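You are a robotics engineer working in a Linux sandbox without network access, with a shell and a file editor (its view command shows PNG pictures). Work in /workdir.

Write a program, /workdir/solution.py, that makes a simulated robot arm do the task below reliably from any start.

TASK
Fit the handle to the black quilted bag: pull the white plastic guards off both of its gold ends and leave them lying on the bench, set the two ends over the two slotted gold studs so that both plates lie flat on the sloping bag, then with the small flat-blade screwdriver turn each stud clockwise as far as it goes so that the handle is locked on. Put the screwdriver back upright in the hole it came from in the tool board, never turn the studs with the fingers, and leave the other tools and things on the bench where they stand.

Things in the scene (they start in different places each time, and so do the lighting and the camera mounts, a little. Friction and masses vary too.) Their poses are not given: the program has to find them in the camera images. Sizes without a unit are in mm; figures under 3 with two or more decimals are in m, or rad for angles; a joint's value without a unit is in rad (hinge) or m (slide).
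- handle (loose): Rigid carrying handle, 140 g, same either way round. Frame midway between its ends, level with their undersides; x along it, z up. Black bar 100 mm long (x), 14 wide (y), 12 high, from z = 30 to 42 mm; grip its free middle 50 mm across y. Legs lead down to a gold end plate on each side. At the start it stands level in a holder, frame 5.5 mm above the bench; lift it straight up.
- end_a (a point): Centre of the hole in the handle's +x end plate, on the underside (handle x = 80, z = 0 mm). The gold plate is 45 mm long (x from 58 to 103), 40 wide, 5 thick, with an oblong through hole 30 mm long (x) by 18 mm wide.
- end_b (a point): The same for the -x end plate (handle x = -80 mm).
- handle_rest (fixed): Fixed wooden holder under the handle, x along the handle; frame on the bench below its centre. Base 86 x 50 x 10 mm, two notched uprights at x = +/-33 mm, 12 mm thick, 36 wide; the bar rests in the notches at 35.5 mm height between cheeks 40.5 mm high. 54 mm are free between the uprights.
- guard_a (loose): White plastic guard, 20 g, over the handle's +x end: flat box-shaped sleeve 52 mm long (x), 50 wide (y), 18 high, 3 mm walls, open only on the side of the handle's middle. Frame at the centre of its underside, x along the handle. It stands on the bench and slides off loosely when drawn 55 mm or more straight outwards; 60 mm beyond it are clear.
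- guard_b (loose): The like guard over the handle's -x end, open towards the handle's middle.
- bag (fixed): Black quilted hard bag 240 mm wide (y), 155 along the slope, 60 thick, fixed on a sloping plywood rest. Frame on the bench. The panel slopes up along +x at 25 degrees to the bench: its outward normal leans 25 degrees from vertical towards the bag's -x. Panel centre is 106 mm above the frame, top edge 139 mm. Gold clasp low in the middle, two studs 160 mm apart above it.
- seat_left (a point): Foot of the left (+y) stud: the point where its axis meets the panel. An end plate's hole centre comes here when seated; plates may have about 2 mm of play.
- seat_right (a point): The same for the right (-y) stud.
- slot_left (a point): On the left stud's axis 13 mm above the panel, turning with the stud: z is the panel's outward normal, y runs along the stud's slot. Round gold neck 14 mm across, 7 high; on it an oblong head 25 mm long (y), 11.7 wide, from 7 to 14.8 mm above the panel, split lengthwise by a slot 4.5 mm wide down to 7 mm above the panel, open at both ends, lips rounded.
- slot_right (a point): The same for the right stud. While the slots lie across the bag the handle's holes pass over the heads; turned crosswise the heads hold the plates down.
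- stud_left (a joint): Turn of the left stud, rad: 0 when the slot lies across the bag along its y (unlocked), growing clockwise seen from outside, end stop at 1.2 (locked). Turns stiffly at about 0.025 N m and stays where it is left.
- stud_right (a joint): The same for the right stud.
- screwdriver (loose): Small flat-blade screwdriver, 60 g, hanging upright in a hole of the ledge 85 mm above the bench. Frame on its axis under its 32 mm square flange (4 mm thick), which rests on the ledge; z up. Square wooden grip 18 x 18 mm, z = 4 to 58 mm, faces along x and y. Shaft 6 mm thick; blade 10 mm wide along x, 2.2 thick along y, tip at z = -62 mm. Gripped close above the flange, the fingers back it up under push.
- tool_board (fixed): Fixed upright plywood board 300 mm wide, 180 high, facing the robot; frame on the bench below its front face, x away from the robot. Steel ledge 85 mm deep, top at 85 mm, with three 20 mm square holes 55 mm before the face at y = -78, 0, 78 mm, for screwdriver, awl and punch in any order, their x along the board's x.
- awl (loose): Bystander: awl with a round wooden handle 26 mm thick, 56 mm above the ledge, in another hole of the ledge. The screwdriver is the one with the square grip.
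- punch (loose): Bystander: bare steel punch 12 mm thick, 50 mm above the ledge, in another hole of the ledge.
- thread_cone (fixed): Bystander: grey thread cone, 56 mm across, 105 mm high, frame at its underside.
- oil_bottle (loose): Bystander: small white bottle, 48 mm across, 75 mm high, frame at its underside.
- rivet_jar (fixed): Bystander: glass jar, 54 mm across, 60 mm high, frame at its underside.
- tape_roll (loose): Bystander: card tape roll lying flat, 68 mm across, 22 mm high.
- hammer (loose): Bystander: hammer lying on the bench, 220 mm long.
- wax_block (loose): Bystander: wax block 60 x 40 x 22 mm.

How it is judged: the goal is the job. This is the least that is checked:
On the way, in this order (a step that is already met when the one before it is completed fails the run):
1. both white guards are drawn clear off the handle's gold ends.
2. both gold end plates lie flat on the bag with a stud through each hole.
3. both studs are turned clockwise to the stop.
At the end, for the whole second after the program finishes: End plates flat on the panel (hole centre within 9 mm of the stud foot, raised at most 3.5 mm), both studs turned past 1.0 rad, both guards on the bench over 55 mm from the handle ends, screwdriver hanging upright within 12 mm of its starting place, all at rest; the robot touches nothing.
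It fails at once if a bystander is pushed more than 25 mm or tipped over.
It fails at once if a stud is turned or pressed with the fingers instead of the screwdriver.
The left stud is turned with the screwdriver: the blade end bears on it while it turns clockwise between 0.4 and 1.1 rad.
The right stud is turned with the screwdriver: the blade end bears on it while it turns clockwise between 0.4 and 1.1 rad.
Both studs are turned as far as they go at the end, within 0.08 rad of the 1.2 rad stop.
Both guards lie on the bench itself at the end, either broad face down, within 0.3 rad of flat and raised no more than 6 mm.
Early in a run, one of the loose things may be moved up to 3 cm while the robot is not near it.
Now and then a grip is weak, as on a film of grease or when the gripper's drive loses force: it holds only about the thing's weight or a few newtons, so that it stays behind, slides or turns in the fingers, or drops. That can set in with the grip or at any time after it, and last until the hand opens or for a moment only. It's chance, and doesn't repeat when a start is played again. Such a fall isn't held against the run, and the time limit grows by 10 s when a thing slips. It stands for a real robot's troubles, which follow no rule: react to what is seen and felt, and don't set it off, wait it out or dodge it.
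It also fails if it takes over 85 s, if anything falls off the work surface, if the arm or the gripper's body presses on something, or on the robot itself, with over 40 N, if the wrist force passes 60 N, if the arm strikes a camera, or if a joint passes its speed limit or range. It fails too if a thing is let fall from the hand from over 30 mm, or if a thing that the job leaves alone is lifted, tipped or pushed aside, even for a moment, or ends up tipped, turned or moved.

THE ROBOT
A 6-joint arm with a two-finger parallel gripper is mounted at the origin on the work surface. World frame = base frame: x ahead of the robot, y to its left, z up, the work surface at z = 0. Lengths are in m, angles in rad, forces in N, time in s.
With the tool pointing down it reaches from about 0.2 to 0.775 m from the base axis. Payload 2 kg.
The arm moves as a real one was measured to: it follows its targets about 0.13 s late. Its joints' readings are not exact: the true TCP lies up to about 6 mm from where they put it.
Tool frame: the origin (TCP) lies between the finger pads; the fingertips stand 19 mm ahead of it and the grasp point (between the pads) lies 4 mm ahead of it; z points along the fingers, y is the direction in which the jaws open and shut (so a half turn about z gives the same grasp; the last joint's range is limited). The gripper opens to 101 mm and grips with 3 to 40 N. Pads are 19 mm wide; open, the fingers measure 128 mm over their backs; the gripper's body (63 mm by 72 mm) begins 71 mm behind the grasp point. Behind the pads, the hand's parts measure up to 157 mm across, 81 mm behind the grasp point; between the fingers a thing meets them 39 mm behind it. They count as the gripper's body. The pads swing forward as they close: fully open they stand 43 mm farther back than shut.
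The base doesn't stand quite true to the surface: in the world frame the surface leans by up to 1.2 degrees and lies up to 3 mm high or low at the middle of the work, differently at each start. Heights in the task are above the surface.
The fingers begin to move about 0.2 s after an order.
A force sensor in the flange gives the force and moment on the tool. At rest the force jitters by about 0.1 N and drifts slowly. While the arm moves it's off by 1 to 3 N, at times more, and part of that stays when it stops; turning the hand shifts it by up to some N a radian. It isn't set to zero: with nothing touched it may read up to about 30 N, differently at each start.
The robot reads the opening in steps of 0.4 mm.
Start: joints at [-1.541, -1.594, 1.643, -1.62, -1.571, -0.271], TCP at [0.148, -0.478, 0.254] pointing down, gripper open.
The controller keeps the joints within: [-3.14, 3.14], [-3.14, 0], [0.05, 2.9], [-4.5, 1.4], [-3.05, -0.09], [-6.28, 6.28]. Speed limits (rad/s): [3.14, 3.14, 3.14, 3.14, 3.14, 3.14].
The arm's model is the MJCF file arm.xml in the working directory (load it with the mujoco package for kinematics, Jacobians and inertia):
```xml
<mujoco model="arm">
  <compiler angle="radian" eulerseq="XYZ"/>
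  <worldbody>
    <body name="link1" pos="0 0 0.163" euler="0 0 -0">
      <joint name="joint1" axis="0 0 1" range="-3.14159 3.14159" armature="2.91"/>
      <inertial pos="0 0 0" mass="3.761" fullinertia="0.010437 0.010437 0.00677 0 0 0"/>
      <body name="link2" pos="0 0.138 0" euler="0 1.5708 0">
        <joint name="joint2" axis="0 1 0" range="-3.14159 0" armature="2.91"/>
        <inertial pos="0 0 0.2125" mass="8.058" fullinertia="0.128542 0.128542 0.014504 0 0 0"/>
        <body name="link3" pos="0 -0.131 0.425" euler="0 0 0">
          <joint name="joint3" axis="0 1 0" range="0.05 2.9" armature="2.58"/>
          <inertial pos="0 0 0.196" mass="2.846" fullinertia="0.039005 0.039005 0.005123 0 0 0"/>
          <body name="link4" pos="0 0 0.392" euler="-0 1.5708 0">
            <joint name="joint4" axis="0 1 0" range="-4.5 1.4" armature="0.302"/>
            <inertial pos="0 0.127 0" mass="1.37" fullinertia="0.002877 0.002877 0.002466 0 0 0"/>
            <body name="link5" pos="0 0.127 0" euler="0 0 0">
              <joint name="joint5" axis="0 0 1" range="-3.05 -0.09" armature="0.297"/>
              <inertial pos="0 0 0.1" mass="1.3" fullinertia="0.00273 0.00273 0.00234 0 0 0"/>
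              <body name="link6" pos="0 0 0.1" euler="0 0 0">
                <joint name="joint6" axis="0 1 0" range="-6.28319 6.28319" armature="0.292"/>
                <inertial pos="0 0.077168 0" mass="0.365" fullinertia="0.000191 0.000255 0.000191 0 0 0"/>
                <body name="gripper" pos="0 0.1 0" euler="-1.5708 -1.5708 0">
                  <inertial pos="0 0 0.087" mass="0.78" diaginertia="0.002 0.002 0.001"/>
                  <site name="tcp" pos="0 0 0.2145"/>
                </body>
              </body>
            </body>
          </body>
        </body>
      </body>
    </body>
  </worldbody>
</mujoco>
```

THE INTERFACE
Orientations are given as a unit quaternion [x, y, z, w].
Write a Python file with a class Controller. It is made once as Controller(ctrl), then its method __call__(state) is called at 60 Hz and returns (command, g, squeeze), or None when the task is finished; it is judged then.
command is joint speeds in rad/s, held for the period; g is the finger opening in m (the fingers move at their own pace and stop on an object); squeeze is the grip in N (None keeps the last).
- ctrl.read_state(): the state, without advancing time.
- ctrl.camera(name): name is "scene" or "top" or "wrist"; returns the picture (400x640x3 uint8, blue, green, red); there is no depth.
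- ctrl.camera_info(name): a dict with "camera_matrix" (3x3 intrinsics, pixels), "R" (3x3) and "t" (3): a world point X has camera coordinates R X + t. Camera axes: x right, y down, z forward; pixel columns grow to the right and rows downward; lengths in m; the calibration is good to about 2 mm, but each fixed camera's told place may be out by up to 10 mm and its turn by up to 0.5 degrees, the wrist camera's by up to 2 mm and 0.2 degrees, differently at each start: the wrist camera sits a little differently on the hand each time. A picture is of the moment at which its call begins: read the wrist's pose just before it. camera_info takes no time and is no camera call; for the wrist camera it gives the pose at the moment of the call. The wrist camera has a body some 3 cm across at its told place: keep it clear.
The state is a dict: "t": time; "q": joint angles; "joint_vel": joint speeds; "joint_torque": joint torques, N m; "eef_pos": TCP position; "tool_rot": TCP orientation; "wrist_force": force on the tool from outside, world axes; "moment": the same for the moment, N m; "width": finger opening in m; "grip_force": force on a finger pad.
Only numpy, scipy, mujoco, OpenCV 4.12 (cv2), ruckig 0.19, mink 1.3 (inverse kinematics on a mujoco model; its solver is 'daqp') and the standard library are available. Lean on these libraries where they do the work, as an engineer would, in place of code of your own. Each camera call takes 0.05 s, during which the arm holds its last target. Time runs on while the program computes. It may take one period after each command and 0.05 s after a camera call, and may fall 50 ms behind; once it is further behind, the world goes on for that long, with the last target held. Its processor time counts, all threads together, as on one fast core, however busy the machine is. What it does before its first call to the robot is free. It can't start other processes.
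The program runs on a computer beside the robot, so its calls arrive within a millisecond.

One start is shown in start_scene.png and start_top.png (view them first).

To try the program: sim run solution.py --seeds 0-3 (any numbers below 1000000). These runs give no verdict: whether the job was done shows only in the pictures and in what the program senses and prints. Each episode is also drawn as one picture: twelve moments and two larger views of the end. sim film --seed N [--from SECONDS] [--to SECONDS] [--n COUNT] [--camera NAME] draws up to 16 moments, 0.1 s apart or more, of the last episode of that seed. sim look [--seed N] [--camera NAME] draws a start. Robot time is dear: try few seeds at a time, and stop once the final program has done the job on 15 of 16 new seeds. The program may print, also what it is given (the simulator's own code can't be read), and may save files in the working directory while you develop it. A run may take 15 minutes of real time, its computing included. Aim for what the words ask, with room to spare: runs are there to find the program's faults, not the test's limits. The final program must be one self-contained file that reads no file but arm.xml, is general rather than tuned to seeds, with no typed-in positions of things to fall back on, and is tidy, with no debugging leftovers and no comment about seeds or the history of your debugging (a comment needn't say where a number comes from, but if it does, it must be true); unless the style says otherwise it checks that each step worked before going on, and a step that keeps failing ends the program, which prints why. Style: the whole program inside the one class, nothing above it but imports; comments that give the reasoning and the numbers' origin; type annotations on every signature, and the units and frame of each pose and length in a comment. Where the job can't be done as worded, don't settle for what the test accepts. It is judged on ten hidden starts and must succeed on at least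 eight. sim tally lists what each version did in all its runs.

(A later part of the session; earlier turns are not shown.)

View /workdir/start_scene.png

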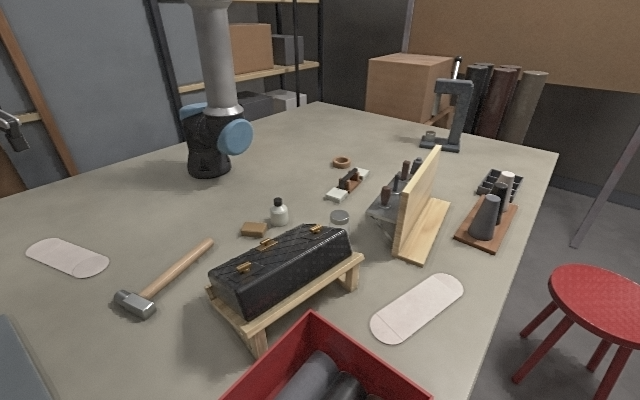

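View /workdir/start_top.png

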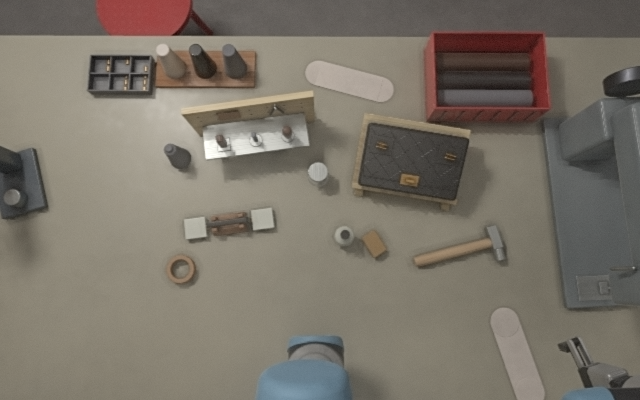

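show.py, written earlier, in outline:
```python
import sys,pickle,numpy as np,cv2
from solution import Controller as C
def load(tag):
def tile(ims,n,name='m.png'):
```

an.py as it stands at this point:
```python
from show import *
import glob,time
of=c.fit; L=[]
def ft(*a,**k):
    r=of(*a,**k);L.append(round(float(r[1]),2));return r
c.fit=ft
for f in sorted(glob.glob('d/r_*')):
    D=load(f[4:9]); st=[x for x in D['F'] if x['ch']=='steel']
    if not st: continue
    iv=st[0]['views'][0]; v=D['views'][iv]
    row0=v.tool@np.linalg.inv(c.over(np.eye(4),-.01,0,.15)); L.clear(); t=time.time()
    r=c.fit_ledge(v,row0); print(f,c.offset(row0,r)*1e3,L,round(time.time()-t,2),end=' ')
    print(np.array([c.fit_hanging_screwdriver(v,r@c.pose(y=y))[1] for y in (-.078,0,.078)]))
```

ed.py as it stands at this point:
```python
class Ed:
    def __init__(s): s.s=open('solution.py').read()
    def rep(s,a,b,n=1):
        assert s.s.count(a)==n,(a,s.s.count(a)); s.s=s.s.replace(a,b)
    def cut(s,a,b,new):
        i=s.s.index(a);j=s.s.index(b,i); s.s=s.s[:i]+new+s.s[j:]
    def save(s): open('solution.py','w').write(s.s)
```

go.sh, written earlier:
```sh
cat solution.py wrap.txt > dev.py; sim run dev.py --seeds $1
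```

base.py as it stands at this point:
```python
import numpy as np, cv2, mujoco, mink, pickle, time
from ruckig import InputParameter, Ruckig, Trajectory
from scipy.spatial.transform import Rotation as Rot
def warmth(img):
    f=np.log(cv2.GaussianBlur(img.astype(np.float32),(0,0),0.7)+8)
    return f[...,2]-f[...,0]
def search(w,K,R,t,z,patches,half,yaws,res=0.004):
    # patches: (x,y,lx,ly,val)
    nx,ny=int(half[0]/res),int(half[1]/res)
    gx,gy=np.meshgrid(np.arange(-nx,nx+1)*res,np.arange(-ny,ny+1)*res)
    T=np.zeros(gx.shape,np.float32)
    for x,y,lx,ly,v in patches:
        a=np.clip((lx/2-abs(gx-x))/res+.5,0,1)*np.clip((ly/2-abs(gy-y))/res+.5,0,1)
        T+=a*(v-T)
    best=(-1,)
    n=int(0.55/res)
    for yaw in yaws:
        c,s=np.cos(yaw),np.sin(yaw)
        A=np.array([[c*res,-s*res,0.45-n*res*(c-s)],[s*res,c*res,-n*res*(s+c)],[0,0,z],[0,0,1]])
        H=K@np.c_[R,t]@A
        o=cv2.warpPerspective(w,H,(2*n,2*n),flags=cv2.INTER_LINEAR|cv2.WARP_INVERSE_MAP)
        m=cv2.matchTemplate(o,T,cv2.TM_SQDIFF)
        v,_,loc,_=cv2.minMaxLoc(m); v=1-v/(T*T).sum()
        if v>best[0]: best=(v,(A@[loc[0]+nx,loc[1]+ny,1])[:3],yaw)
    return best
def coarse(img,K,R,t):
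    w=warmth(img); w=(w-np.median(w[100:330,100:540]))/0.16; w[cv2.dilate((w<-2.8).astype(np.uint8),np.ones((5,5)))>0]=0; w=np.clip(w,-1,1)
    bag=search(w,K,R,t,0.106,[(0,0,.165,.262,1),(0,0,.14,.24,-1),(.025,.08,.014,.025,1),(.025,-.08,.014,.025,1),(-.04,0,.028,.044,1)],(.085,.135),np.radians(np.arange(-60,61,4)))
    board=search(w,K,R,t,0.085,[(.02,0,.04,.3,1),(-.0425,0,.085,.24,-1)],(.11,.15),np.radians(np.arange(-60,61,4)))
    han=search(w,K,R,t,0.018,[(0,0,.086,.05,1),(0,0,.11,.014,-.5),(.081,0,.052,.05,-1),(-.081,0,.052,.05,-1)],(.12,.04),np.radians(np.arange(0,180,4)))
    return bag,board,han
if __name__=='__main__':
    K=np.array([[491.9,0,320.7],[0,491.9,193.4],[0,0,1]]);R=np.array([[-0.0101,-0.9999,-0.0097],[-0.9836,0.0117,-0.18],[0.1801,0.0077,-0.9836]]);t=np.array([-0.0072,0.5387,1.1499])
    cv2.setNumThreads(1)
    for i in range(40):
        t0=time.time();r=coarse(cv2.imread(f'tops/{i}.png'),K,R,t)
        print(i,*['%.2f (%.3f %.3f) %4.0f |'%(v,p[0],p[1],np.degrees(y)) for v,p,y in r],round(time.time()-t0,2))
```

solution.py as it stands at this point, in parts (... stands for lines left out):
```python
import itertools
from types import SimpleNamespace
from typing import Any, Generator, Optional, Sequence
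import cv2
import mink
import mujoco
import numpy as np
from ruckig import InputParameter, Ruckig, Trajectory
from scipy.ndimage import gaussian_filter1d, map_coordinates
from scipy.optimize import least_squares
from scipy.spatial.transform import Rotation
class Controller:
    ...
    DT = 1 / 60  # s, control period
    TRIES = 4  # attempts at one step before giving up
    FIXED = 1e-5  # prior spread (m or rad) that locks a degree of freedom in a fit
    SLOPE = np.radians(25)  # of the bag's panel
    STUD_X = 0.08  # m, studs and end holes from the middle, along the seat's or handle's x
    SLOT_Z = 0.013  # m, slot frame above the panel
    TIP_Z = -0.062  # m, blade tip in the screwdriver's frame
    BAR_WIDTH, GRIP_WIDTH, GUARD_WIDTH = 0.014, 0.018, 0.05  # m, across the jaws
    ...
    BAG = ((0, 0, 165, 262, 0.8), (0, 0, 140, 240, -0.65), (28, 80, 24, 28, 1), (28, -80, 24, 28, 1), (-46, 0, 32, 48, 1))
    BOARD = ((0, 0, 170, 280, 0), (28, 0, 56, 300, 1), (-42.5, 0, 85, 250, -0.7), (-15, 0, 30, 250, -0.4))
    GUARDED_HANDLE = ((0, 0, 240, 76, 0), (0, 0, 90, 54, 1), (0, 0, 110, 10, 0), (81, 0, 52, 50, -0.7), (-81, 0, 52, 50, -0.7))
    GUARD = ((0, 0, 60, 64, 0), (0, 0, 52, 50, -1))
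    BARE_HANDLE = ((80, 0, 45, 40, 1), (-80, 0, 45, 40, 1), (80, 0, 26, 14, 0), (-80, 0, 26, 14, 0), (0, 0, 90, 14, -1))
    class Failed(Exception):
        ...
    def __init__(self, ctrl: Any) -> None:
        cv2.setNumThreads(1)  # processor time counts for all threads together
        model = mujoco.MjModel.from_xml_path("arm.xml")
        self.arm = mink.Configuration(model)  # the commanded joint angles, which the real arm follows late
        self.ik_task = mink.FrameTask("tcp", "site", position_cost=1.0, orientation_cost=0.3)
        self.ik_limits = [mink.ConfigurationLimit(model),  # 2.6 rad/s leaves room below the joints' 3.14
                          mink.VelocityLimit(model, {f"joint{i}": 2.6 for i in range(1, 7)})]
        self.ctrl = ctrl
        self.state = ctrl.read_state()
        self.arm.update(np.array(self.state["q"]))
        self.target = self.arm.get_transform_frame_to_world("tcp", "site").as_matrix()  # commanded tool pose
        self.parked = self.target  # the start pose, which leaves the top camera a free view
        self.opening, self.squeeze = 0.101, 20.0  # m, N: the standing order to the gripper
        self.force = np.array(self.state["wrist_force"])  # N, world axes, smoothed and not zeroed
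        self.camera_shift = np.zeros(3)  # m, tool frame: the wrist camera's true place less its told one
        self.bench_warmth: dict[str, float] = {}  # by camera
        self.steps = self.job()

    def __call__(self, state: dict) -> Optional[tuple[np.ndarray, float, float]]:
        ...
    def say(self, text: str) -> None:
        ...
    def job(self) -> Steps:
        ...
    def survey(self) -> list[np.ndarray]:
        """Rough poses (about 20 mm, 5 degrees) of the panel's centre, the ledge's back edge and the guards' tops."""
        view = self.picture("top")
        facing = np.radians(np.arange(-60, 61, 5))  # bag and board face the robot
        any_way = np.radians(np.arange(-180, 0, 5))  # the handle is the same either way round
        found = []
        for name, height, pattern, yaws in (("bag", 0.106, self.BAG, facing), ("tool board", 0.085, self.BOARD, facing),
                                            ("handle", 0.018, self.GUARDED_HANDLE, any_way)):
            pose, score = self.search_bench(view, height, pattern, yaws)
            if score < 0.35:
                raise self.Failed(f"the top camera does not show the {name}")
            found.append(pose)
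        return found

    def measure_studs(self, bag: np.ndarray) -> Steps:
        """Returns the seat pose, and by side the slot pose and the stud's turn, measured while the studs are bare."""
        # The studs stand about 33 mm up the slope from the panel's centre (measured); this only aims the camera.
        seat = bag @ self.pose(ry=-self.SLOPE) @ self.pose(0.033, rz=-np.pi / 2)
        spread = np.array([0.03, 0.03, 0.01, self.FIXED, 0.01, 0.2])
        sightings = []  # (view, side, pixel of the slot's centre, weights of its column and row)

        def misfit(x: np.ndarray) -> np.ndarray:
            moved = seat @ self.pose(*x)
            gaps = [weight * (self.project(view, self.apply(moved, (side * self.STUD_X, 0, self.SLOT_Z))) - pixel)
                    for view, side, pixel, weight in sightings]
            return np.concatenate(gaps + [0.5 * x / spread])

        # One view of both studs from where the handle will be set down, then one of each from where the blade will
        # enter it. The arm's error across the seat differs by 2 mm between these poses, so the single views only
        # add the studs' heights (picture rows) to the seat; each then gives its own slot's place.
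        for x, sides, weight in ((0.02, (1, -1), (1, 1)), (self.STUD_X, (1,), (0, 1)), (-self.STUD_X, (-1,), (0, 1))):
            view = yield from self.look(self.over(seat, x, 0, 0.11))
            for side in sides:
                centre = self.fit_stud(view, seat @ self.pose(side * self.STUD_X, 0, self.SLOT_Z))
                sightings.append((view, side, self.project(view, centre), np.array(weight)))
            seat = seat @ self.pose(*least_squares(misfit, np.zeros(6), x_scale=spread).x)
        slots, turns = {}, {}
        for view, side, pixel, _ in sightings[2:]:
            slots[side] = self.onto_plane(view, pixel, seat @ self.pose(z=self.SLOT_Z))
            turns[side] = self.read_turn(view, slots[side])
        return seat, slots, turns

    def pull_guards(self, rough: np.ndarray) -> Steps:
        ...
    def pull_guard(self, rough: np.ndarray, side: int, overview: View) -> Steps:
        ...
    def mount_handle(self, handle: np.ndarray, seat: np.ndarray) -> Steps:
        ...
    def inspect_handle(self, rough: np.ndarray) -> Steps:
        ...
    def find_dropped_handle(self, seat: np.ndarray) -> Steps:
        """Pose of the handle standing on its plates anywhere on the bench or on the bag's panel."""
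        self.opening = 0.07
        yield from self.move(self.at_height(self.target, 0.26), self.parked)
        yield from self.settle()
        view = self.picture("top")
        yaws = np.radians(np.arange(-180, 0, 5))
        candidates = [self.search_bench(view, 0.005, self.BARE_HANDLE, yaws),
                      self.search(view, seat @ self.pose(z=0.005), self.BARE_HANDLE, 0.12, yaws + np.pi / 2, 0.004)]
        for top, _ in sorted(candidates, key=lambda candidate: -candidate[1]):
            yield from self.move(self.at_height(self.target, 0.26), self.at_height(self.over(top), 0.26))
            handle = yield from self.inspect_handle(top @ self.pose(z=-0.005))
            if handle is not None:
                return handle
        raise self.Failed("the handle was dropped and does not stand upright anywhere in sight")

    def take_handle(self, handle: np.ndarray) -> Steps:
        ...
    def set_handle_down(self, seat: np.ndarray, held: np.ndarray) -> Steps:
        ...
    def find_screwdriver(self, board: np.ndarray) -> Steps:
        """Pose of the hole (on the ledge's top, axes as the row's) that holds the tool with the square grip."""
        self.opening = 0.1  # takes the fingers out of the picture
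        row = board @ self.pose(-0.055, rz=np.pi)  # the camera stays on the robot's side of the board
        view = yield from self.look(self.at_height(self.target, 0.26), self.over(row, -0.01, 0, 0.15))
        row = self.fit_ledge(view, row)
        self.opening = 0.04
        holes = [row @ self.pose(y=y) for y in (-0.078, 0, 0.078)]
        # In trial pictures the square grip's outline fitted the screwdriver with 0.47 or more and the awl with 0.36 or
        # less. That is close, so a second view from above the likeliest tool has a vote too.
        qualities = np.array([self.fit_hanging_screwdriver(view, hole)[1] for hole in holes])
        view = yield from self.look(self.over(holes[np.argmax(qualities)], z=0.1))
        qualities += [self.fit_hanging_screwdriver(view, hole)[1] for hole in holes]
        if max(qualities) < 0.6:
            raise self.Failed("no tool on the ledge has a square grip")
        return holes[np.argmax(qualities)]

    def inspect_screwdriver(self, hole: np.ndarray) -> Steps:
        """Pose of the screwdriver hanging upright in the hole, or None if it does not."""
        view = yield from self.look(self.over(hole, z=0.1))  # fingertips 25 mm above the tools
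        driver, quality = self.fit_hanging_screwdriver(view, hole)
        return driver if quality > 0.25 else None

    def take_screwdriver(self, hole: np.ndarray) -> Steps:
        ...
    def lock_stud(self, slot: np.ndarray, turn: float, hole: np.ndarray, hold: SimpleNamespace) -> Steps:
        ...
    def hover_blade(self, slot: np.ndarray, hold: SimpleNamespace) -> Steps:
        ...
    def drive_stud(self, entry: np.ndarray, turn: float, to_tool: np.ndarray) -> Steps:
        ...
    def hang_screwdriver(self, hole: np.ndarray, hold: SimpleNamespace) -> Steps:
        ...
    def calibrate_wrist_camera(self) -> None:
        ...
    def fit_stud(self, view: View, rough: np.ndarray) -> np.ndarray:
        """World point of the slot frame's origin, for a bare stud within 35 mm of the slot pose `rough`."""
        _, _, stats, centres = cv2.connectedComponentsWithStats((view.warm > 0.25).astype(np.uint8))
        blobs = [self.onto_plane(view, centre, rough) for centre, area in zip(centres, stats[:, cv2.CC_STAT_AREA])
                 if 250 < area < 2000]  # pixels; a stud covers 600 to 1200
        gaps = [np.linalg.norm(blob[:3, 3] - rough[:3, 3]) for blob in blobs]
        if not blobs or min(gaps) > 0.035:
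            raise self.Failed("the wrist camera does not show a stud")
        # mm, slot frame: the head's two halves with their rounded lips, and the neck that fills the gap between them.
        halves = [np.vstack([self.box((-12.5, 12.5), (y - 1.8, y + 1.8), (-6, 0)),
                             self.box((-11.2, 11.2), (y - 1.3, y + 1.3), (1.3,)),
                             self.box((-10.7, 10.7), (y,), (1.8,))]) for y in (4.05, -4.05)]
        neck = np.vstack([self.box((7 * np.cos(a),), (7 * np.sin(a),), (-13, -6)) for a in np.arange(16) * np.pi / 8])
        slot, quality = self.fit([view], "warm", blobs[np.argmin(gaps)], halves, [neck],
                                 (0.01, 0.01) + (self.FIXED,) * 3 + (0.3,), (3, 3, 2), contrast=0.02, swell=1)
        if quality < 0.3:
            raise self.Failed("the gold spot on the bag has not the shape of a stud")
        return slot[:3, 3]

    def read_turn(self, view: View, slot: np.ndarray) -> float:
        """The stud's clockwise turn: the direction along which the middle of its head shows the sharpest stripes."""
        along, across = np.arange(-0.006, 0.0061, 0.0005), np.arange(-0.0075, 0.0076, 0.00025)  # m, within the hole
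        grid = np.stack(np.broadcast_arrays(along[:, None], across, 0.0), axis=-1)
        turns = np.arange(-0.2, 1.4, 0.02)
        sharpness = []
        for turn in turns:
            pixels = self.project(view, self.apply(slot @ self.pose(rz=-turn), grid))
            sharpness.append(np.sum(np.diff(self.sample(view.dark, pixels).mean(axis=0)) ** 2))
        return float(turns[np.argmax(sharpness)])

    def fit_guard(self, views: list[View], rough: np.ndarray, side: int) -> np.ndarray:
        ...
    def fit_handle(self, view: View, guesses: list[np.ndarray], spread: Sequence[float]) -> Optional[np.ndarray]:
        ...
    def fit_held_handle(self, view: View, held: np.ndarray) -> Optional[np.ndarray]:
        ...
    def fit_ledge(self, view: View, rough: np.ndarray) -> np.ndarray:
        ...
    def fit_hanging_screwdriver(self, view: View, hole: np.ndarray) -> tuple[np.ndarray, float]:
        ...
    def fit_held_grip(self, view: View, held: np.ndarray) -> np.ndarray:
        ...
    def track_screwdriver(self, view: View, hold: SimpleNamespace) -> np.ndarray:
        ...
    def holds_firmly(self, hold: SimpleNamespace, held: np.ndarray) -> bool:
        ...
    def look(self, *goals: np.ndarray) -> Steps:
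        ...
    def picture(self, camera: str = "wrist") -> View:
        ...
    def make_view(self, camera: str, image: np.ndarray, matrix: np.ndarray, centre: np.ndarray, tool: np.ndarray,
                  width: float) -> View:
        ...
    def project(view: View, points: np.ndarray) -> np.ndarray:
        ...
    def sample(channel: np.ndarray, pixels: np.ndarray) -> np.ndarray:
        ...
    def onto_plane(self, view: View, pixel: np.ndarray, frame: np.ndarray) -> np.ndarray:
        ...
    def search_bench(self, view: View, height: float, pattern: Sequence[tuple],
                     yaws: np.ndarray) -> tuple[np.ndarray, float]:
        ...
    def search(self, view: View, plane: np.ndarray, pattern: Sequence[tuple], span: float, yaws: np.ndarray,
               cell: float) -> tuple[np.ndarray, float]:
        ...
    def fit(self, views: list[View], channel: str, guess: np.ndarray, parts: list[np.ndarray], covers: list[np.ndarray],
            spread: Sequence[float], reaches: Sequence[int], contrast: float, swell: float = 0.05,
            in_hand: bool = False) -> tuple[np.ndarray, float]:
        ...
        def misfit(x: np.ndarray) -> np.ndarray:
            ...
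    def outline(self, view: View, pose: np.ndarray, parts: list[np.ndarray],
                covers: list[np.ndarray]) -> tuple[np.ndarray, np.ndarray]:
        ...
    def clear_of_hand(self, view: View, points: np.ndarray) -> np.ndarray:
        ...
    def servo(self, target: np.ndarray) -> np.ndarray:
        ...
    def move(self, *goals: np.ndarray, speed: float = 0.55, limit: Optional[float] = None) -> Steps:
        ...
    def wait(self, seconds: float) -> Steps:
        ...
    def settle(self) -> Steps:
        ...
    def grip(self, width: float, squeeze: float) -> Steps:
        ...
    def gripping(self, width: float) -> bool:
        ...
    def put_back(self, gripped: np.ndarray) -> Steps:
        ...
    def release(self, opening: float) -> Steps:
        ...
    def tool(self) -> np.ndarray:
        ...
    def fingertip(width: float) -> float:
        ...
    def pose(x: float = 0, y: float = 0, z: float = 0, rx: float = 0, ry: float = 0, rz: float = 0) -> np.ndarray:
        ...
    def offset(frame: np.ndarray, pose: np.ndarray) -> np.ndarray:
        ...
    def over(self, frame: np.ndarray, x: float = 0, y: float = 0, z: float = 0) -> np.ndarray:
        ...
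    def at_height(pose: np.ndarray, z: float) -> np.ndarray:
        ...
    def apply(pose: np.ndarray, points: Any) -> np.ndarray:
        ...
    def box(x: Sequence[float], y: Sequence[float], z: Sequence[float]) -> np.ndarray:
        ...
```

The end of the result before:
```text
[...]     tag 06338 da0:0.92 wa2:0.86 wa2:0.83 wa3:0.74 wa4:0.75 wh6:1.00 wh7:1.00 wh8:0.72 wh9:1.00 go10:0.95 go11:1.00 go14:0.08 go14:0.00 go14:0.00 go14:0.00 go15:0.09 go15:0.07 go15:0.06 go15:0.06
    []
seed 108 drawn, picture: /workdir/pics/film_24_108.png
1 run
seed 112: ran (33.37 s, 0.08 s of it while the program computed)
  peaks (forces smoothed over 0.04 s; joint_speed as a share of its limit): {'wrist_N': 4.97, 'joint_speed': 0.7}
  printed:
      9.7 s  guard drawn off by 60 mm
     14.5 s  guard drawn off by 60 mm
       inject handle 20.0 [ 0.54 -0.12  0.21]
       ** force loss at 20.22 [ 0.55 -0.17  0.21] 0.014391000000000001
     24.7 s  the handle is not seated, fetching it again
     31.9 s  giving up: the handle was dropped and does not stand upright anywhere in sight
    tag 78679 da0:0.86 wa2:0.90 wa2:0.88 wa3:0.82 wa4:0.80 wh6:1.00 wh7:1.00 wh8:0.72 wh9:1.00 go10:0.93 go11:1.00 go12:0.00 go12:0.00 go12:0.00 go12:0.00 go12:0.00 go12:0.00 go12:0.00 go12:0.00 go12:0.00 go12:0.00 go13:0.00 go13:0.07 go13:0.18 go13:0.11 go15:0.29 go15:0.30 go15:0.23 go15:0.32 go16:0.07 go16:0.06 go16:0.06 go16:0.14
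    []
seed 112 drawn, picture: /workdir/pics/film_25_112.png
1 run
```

```bash
cd /workdir; cat > an.py <<'E'
from show import *
ims=[]
for tag,ids in (('06338',(13,14,15)),('78679',(12,13,14,15,16)),('00358',(15,))):
    D=load(tag)
    for i in ids: ims.append(D['V'][i]['image'].copy())
    if tag=='00358':
        for f in D['F']:
            if f['views']==[15]:
                v=D['views'][15];T=f['pose']
                for u in c.project(v,c.apply(T,c.outline(v,T,f['parts'],f['covers'])[0])): cv2.circle(ims[-1],tuple(u.round().astype(int).tolist()),0,(0,255,0),-1)
tile(ims,3)
E
python an.py; sim film --seed 108 --from 19.2 --to 20.3 --n 12 --camera scene
```

View /workdir/m.png

```text
picture: /workdir/pics/part_0_108.png
```

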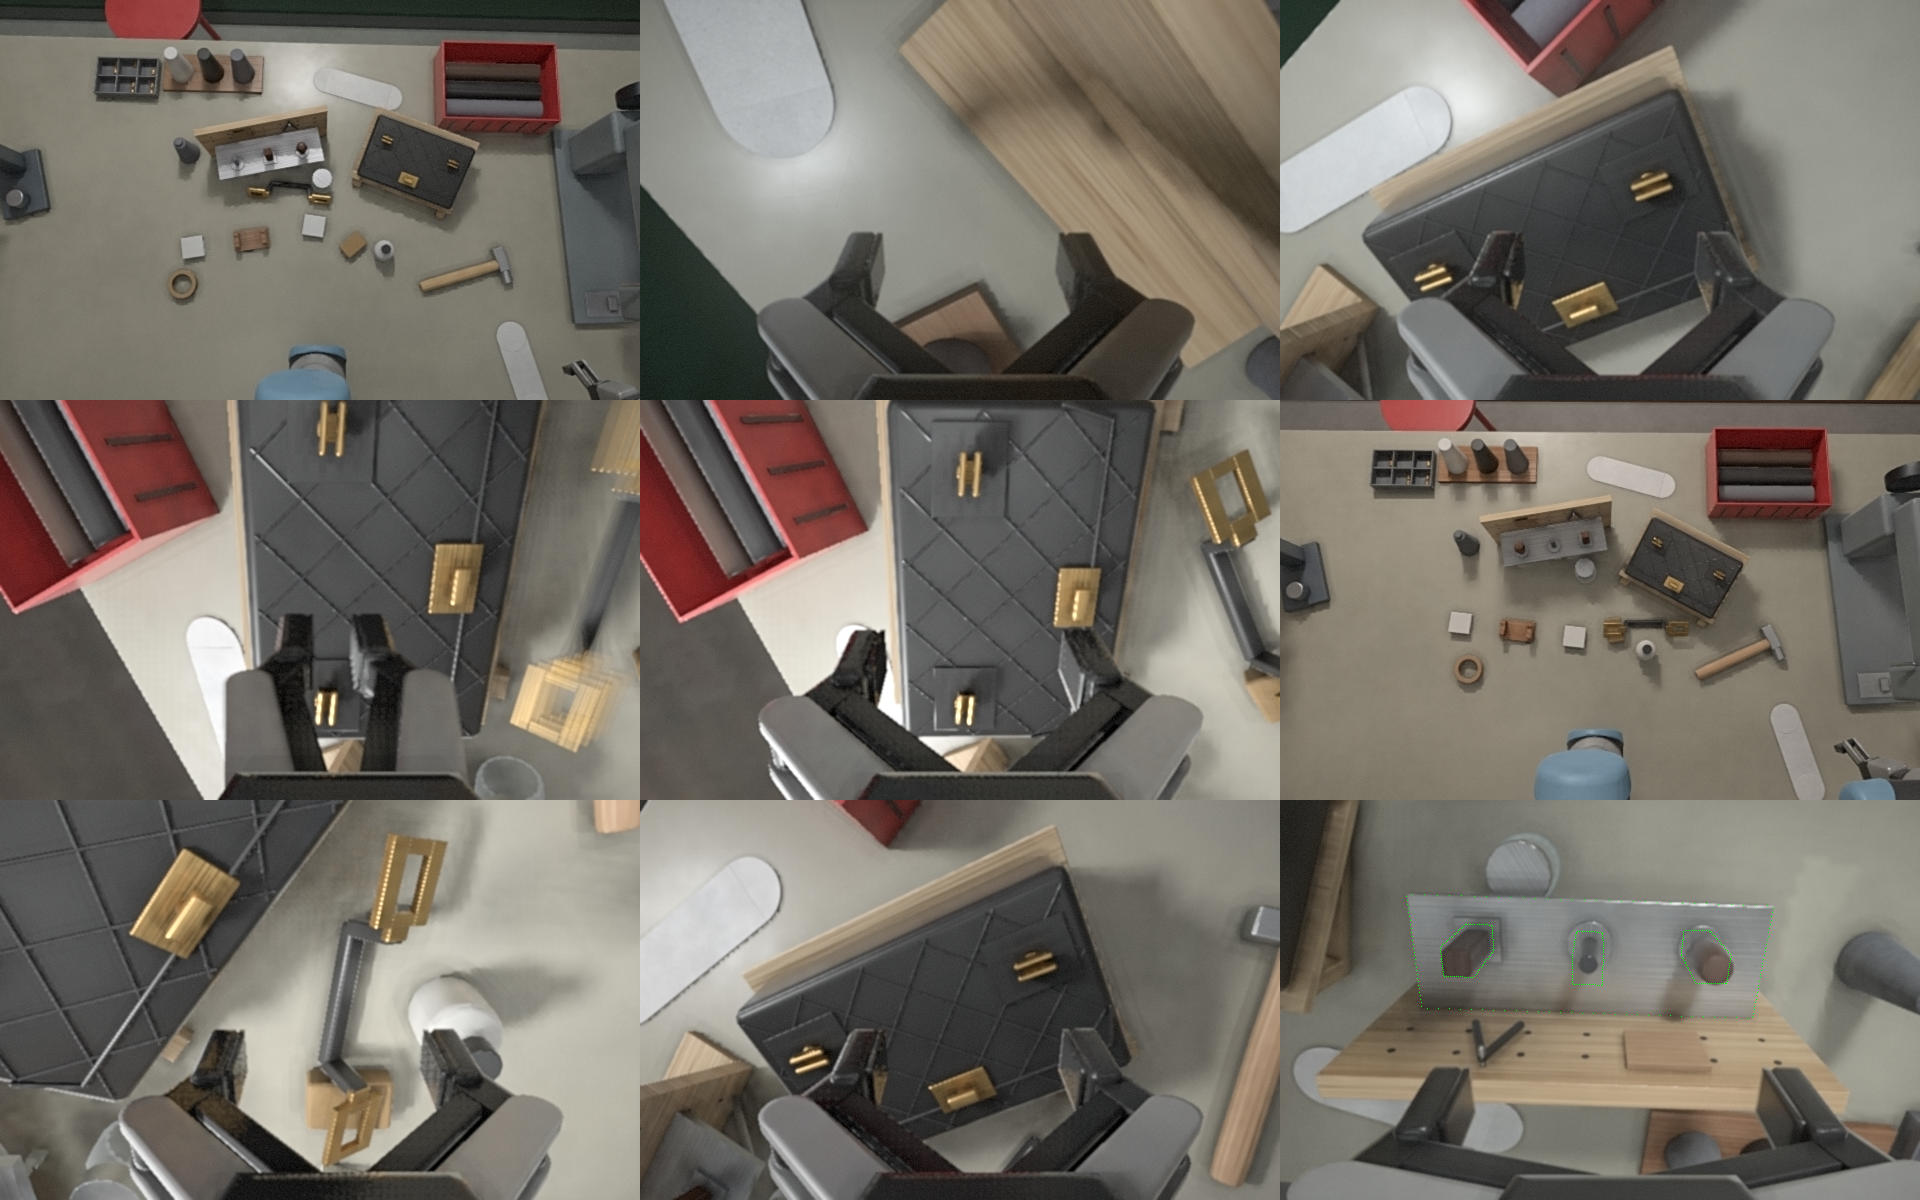

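```bash
cd /workdir; python - <<'E'
from ed import Ed
e=Ed();rep=e.rep
rep("if max(qualities) < 0.6:","if max(qualities) < 0.45:")
rep("fitted the screwdriver with 0.47 or more and the awl with 0.36 or\n        # less. That is close, so a second view from above the likeliest tool has a vote too.","always fitted the screwdriver better than the awl, but at times\n        # by only 0.2, so a second view from above the likeliest tool has a vote too.")
rep('''        view = self.picture("top")
        facing''','''        view = self.first_top_view = self.picture("top")
        facing''')
rep("        self.steps = self.job()","        self.first_top_view: Optional[SimpleNamespace] = None\n        self.steps = self.job()")
e.cut('''        view = self.picture("top")
        yaws''','''        raise self.Failed("the handle was dropped''','''        view = self.picture("top")
        view.warm[abs(view.warm - self.first_top_view.warm) < 0.08] = self.bench_warmth["top"]  # only what is new counts
        yaws = np.radians(np.arange(-180, 0, 5))
        candidates = [self.search_bench(view, 0.005, self.BARE_HANDLE, yaws),
                      self.search(view, seat @ self.pose(z=0.005), self.BARE_HANDLE, 0.12, yaws + np.pi / 2, 0.004)]
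        top, score = max(candidates, key=lambda candidate: candidate[1])
        if score > 0.3:
            yield from self.move(self.at_height(self.over(top), 0.26))
            handle = yield from self.inspect_handle(top @ self.pose(z=-0.005))
            if handle is not None:
                return handle
''')
e.save()
E
sh go.sh 200-211 | grep -v "guard drawn off by 6\|hangs [01] mm"
```

```text
seed 200: ran (53.78 s, 0.12 s of it while the program computed)
  peaks (forces smoothed over 0.04 s; joint_speed as a share of its limit): {'wrist_N': 13.54, 'joint_speed': 0.73}
  printed:
     24.1 s  handle seated, its ends 2.3 and -0.1 mm up
     37.7 s  stud seen at 1.20 rad
     45.4 s  stud seen at 1.20 rad
     52.3 s  done: handle locked on, screwdriver back in its hole
    tag 56636 da0:0.81 wa2:0.76 wa2:0.81 wa3:0.76 wa4:0.74 wh6:1.00 wh7:0.98 wh8:0.72 wh9:1.00 go10:0.95 go11:1.00 go12:1.00 go13:0.98 st14:0.97 br14:0.96 br14:0.00 br14:0.72 br15:0.90 br15:0.00 br15:0.48 br16:0.90 br24:0.87
    [(18, [-0.3, 0.0, -0.3]), (19, [1.7, -0.0, 0.2]), (21, [2.0, -0.0, 0.2]), (23, [0.3, 0.0, -0.3])]
seed 201: ran (53.97 s)
  peaks (forces smoothed over 0.04 s; joint_speed as a share of its limit): {'wrist_N': 11.3, 'joint_speed': 0.72}
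  printed:
       ** force loss at 8.32 [0.46 0.09 0.01] 0.049842000000000004
     24.4 s  handle seated, its ends -1.3 and -2.2 mm up
     38.3 s  stud seen at 1.22 rad
     45.9 s  stud seen at 1.22 rad
     52.6 s  done: handle locked on, screwdriver back in its hole
    tag 12800 da0:0.92 wa2:0.74 wa2:0.67 wa3:0.77 wa4:0.77 wh6:0.99 wh7:0.99 wh8:0.60 wh9:0.99 go10:0.95 go11:1.00 go12:1.00 go13:1.00 st14:0.98 br14:0.00 br14:0.18 br14:0.91 br15:0.00 br15:0.52 br15:0.84 br16:0.86 br24:0.86
    [(18, [0.0, 0.0, -0.0]), (19, [0.0, 0.0, -0.0]), (21, [0.0, 0.0, -0.0]), (23, [0.0, 0.0, -0.2])]
seed 202: ran (53.76 s, 0.09 s of it while the program computed)
  peaks (forces smoothed over 0.04 s; joint_speed as a share of its limit): {'wrist_N': 12.33, 'joint_speed': 0.8}
  printed:
     23.9 s  handle seated, its ends -1.2 and 0.7 mm up
     37.8 s  stud seen at 1.20 rad
     45.3 s  stud seen at 1.20 rad
     52.3 s  done: handle locked on, screwdriver back in its hole
    tag 54489 da0:0.93 wa2:0.85 wa2:0.78 wa3:0.75 wa4:0.79 wh6:1.00 wh7:1.00 wh8:0.71 wh9:1.00 go10:0.97 go11:1.00 go12:1.00 go13:1.00 st14:1.00 br14:0.97 br14:0.23 br14:0.00 br15:0.92 br15:0.71 br15:0.00 br16:0.92 br24:0.92
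    [(18, [0.0, 0.0, -0.0]), (19, [-1.3, 0.0, -0.5]), (21, [-2.0, 0.0, -0.5]), (23, [0.0, 0.0, -0.0])]
seed 203: ran (54.33 s, 0.12 s of it while the program computed)
  peaks (forces smoothed over 0.04 s; joint_speed as a share of its limit): {'wrist_N': 12.23, 'joint_speed': 0.75}
  printed:
     24.6 s  handle seated, its ends -1.2 and -1.9 mm up
     38.3 s  stud seen at 1.20 rad
     46.1 s  stud seen at 1.20 rad
     52.9 s  done: handle locked on, screwdriver back in its hole
    tag 27263 da0:0.89 wa2:0.82 wa2:0.77 wa3:0.68 wa4:0.77 wh6:1.00 wh7:0.99 wh8:0.71 wh9:1.00 go10:0.94 go11:1.00 go12:1.00 go13:0.97 st14:0.97 br14:0.37 br14:0.00 br14:0.69 br15:0.51 br15:0.00 br15:0.89 br16:0.86 br24:0.86
    [(18, [0.3, -0.0, -0.0]), (19, [0.0, 0.0, -0.0]), (21, [0.7, -0.0, -0.0]), (23, [0.0, 0.0, -0.0])]
seed 204: ran (54.23 s, 0.05 s of it while the program computed)
  peaks (forces smoothed over 0.04 s; joint_speed as a share of its limit): {'wrist_N': 12.73, 'joint_speed': 0.75}
  printed:
     24.2 s  handle seated, its ends -3.8 and -2.6 mm up
     38.1 s  stud seen at 1.20 rad
     45.9 s  stud seen at 1.18 rad
     52.8 s  done: handle locked on, screwdriver back in its hole
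    tag 55149 da0:0.90 wa2:0.84 wa2:0.94 wa3:0.75 wa4:0.78 wh6:1.00 wh7:1.00 wh8:0.62 wh9:1.00 go10:0.93 go11:1.00 go12:1.00 go13:1.00 st14:1.00 br14:0.97 br14:0.00 br14:0.79 br15:0.73 br15:0.00 br15:0.44 br16:0.74 br24:0.74
    [(18, [-0.3, 0.0, 0.2]), (19, [1.3, -0.0, 0.7]), (21, [1.0, -0.0, 0.7]), (23, [0.0, 0.0, -0.0])]
seed 205: ran (54.43 s, 0.07 s of it while the program computed)
  peaks (forces smoothed over 0.04 s; joint_speed as a share of its limit): {'wrist_N': 14.23, 'joint_speed': 0.76}
  printed:
     24.7 s  handle seated, its ends 1.3 and -2.1 mm up
     38.5 s  stud seen at 1.20 rad
     46.2 s  stud seen at 1.22 rad
     53.0 s  done: handle locked on, screwdriver back in its hole
    tag 25259 da0:0.90 wa2:0.77 wa2:0.73 wa3:0.78 wa4:0.82 wh6:1.00 wh7:1.00 wh8:0.64 wh9:1.00 go10:0.93 go11:1.00 go12:1.00 go13:1.00 st14:0.97 br14:0.00 br14:0.24 br14:0.91 br15:0.00 br15:0.32 br15:0.85 br16:0.86 br24:0.85
    [(18, [-0.7, 0.0, -0.0]), (19, [0.3, -0.0, 0.5]), (21, [1.0, -0.0, 0.5]), (23, [-0.0, -0.0, 0.5])]
seed 206: ran (58.75 s, 0.08 s of it while the program computed)
  peaks (forces smoothed over 0.04 s; joint_speed as a share of its limit): {'wrist_N': 11.62, 'joint_speed': 0.76}
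  printed:
       ** force loss at 17.8 [0.47 0.18 0.03] 0.013689000000000002
     18.3 s  the handle slipped as it was lifted
     19.7 s  the handle is not seated, fetching it again
     28.6 s  handle seated, its ends 0.6 and -0.2 mm up
     43.0 s  stud seen at 1.20 rad
     50.5 s  stud seen at 1.22 rad
     57.3 s  done: handle locked on, screwdriver back in its hole
    tag 99551 da0:0.93 wa2:0.77 wa2:0.80 wa3:0.76 wa4:0.79 wh6:0.99 wh7:0.78 wh8:0.73 wh9:0.99 go10:0.94 go12:0.94 go13:1.00 go14:1.00 go15:1.00 st16:0.97 br16:0.00 br16:0.30 br16:0.29 br17:0.00 br17:0.24 br17:0.55 br18:0.79 br26:0.79
    [(20, [0.3, 0.0, -0.3]), (21, [-0.3, 0.0, -1.0]), (23, [1.0, -0.0, -0.3]), (25, [0.3, 0.0, -0.3])]
seed 207: ran (53.75 s, 0.05 s of it while the program computed)
  peaks (forces smoothed over 0.04 s; joint_speed as a share of its limit): {'wrist_N': 12.32, 'joint_speed': 0.75}
  printed:
     24.2 s  handle seated, its ends 2.6 and -1.8 mm up
     38.0 s  stud seen at 1.18 rad
     45.6 s  stud seen at 1.18 rad
     52.4 s  done: handle locked on, screwdriver back in its hole
    tag 10231 da0:0.88 wa2:0.79 wa2:0.68 wa3:0.78 wa4:0.71 wh6:1.00 wh7:0.99 wh8:0.67 wh9:1.00 go10:0.94 go11:0.98 go12:1.00 go13:0.98 st14:0.97 br14:0.23 br14:0.00 br14:0.75 br15:0.22 br15:0.00 br15:0.73 br16:0.72 br24:0.75
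    [(18, [0.0, 0.0, -0.0]), (19, [1.7, -0.0, 0.7]), (21, [1.3, -0.0, 0.5]), (23, [0.0, 0.0, -0.0])]
seed 208: ran (53.08 s)
  peaks (forces smoothed over 0.04 s; joint_speed as a share of its limit): {'wrist_N': 12.32, 'joint_speed': 0.78}
  printed:
     24.1 s  handle seated, its ends 0.3 and 0.3 mm up
     37.5 s  stud seen at 1.22 rad
     45.0 s  stud seen at 1.20 rad
     51.7 s  done: handle locked on, screwdriver back in its hole
    tag 68240 da0:0.87 wa2:0.79 wa2:0.87 wa3:0.80 wa4:0.80 wh6:1.00 wh7:0.99 wh8:0.67 wh9:0.98 go10:0.94 go11:1.00 go12:1.00 go13:0.98 st14:0.89 br14:0.00 br14:0.30 br14:0.65 br15:0.00 br15:0.37 br15:0.86 br16:0.87 br24:0.86
    [(18, [-0.3, 0.0, -0.3]), (19, [0.7, -0.0, 0.2]), (21, [1.0, -0.0, 0.2]), (23, [1.0, 0.0, -0.0])]
seed 209: ran (53.99 s, 0.06 s of it while the program computed)
  peaks (forces smoothed over 0.04 s; joint_speed as a share of its limit): {'wrist_N': 13.7, 'joint_speed': 0.75}
  printed:
     24.2 s  handle seated, its ends -0.4 and -1.8 mm up
     38.0 s  stud seen at 1.20 rad
     45.6 s  stud seen at 1.18 rad
     52.6 s  done: handle locked on, screwdriver back in its hole
    tag 84468 da0:0.91 wa2:0.88 wa2:0.78 wa3:0.73 wa4:0.72 wh6:1.00 wh7:1.00 wh8:0.72 wh9:1.00 go10:0.92 go11:1.00 go12:1.00 go13:0.99 st14:0.44 st14:0.44 st14:0.97 br14:0.81 br14:0.19 br14:0.00 br15:0.85 br15:0.37 br15:0.00 br16:0.84 br24:0.84
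    [(18, [0.0, 0.0, -0.0]), (19, [1.3, 0.0, 0.5]), (21, [1.7, 0.0, 0.7]), (23, [0.3, 0.0, -0.0])]
seed 210: ran (3.07 s)
  peaks (forces smoothed over 0.04 s; joint_speed as a share of its limit): {'wrist_N': 1.56, 'joint_speed': 0.54}
  printed:
      1.7 s  giving up: the gold spot on the bag has not the shape of a stud
    tag 11183 da0:0.82 wa2:0.00
    []
seed 211: ran (53.33 s)
  peaks (forces smoothed over 0.04 s; joint_speed as a share of its limit): {'wrist_N': 12.35, 'joint_speed': 0.75}
  printed:
     24.1 s  handle seated, its ends 0.5 and 0.2 mm up
     37.8 s  stud seen at 1.20 rad
     45.3 s  stud seen at 1.22 rad
     52.0 s  done: handle locked on, screwdriver back in its hole
    tag 46181 da0:0.89 wa2:0.72 wa2:0.77 wa3:0.74 wa4:0.74 wh6:1.00 wh7:1.00 wh8:0.69 wh9:0.98 go10:0.94 go11:1.00 go12:1.00 go13:1.00 st14:0.33 st14:0.94 br14:0.00 br14:0.31 br14:0.82 br15:0.00 br15:0.26 br15:0.87 br16:0.87 br24:0.87
    [(18, [-0.0, 0.0, -0.0]), (19, [-0.0, 0.0, -0.5]), (21, [0.3, 0.0, -0.3]), (23, [-0.7, 0.0, -0.8])]
seed 200 drawn, picture: /workdir/pics/film_37_200.png
seed 201 drawn, picture: /workdir/pics/film_37_201.png
seed 202 drawn, picture: /workdir/pics/film_37_202.png
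seed 203 drawn, picture: /workdir/pics/film_37_203.png
seed 204 drawn, picture: /workdir/pics/film_37_204.png
seed 205 drawn, picture: /workdir/pics/film_37_205.png
seed 206 drawn, picture: /workdir/pics/film_37_206.png
seed 207 drawn, picture: /workdir/pics/film_37_207.png
seed 208 drawn, picture: /workdir/pics/film_37_208.png
seed 209 drawn, picture: /workdir/pics/film_37_209.png
seed 210 drawn, picture: /workdir/pics/film_37_210.png
seed 211 drawn, picture: /workdir/pics/film_37_211.png
12 run
```

```bash
cd /workdir; cat > an.py <<'E'
from show import *
ims=[]
D=load('11183');v=D['views'][2];im=D['V'][2]['image'].copy();f=D['F'][-1]
for u in c.project(v,c.apply(f['guess'],c.outline(v,f['guess'],f['parts'],f['covers'])[0])): cv2.circle(im,tuple(u.round().astype(int).tolist()),0,(0,255,0),-1)
ims=[im,cv2.cvtColor(np.clip(60+v.warm*200,0,255).astype(np.uint8),8),D['V'][1]['image']]
for tag,ids in (('56636',(14,15)),('55149',(14,15)),('99551',(16,17))):
    D=load(tag)
    for i in ids:
        im=D['V'][i]['image'].copy();v=D['views'][i]
        for f in D['F']:
            if f['views'][-1]==i:
                    T=f['pose']
                    for u in c.project(v,c.apply(T,c.outline(v,T,f['parts'],f['covers'])[0])): cv2.circle(im,tuple(u.round().astype(int).tolist()),0,(0,255,0),-1)
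        ims.append(np.vstack([im[70:270],cv2.cvtColor(np.clip(60+v.brown[70:270]*7,0,255).astype(np.uint8),8)]))
tile(ims,3)
E
python an.py
```

View /workdir/m.png

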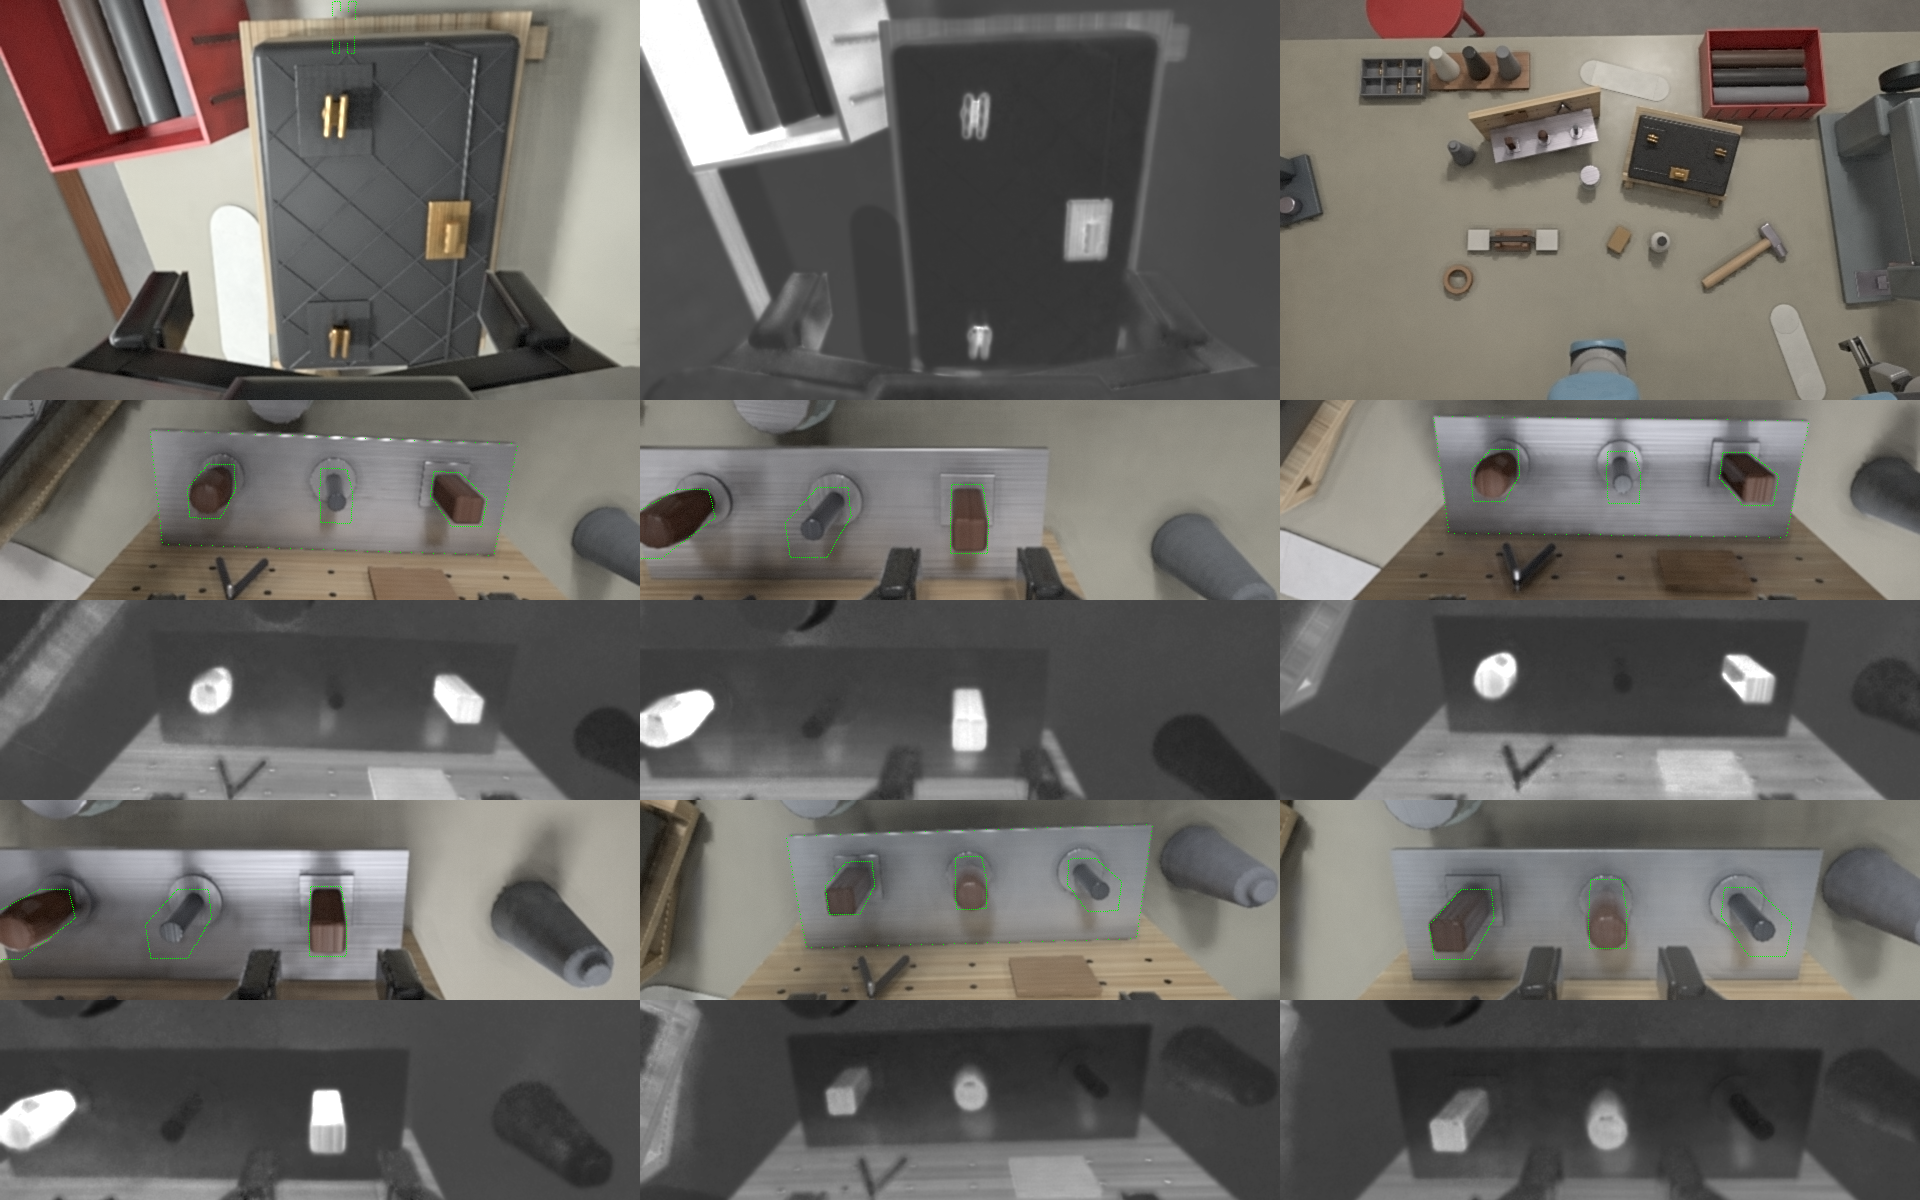

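```bash
cd /workdir; python - <<'E'
from ed import Ed
e=Ed();rep=e.rep
e.cut("        # One view of both studs","            for side in sides:",'''        # A high view centres the hand. Then one view of both studs from where the handle will be set down, and one of
        # each from where the blade will enter it. The arm's error across the seat differs by 2 mm between these poses
        # (measured), so the single views only add the studs' heights (picture rows) to the seat; each then gives its
        # own slot's place.
        for x, z, sides, weight in ((0.02, 0.15, (1, -1), (0.1, 0.1)), (0.02, 0.11, (1, -1), (1, 1)),
                                    (self.STUD_X, 0.11, (1,), (0, 1)), (-self.STUD_X, 0.11, (-1,), (0, 1))):
            view = yield from self.look(self.over(seat, x, 0, z))
''')
rep("sightings[2:]","sightings[-2:]")
rep("[0.5 * x / spread]","[0.2 * x / spread]")
rep("within 35 mm of the slot pose","within 50 mm of the slot pose")
e.cut("                 if 250 < area","        # mm, slot frame: the head's",'''                 if 200 < area < 2000]  # pixels; a stud covers some hundreds
''')
e.cut("        slot, quality = self.fit([view], \"warm\"","    def read_turn",'''        spread = (0.01, 0.01, self.FIXED, self.FIXED, self.FIXED, 0.3)
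        fits = [self.fit([view], "warm", blob, halves, [neck], spread, (3, 3, 2), contrast=0.02, swell=1)
                for blob in blobs if np.linalg.norm(blob[:3, 3] - rough[:3, 3]) < 0.05]
        slot, quality = max(fits, key=lambda fit: fit[1], default=(rough, 0.0))  # bits of the plywood are warm too
        if quality < 0.3:
            raise self.Failed("the wrist camera does not show a stud")
        return slot[:3, 3]

''')
e.cut("        # In trial pictures the square grip's","    def inspect_screwdriver",'''        # The bare punch scores nothing. Seen aslant, the awl's outline can pass for the square grip's, so both
        # wooden tools are also looked at head-on, the likelier last, and that view counts double.
        scores = np.array([self.fit_hanging_screwdriver(view, hole)[1] for hole in holes])
        for i in np.argsort(scores)[1:]:
            view = yield from self.look(self.over(holes[i], z=0.11))
            scores[i] += 2 * self.fit_hanging_screwdriver(view, holes[i])[1]
        if max(scores) < 0.9:
            raise self.Failed("no tool on the ledge has a square grip")
        return holes[np.argmax(scores)]

''')
rep("self.over(hole, z=0.1))  # fingertips 25 mm above the tools","self.over(hole, z=0.11))  # fingertips 35 mm above the tools")
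e.save()
E
cat > an.py <<'E'
from show import *
import glob
vs=[]
for f in glob.glob('d/r_*'):
    D=pickle.load(open(f,'rb'));v=D['V'][1]; vs.append(c.make_view('top',v['image'],v['matrix'],None,None,0))
K=np.array([[491.9,0,320.7],[0,491.9,193.4],[0,0,1]]);R=np.array([[-0.0101,-0.9999,-0.0097],[-0.9836,0.0117,-0.18],[0.1801,0.0077,-0.9836]]);t=np.array([-0.0072,0.5387,1.1499])
for i in range(40): vs.append(c.make_view('top',cv2.imread(f'tops/{i}.png'),K@np.c_[R,t],None,None,0))
fac=np.radians(np.arange(-60,61,5));o=[];sc=[]
for v in vs:
    c.bench_warmth={'top':float(np.median(v.warm[160:260,100:540]))}
    B,s1=c.search_bench(v,.085,c.BOARD,fac);H,s2=c.search_bench(v,.018,c.GUARDED_HANDLE,np.radians(np.arange(-180,0,5)));G,s3=c.search_bench(v,.106,c.BAG,fac)
    p=c.apply(np.linalg.inv(B)@H,[(x,0,0) for x in np.linspace(-.141,.141,20)])
    o.append(np.hypot(np.maximum(-.085-p[:,0],0),np.maximum(abs(p[:,1])-.125,0)).min()); sc.append((s1,s2,s3,*B[:2,3],*H[:2,3],*G[:2,3]))
print(np.sort(o)[:10]*1e3,np.min(sc,0),np.max(sc,0))
D=load('11183');v=D['views'][2]
rough=v.tool@np.linalg.inv(c.over(np.eye(4),.02,0,.11))
for s in (1,-1): print(c.apply(np.linalg.inv(rough),c.fit_stud(v,rough@c.pose(s*.08,0,.013)))*1e3)
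E
python an.py
```

```text
[ 83.1   91.48  93.2   96.79  97.77  98.37 102.83 103.44 103.72 104.17] [ 0.63  0.77  0.57  0.66  0.07  0.42  0.14  0.56 -0.27] [ 0.87  0.94  0.82  0.73  0.17  0.51  0.24  0.64 -0.18]
[54.55 -4.46 13.  ]
[-108.03   -9.14   13.  ]
```

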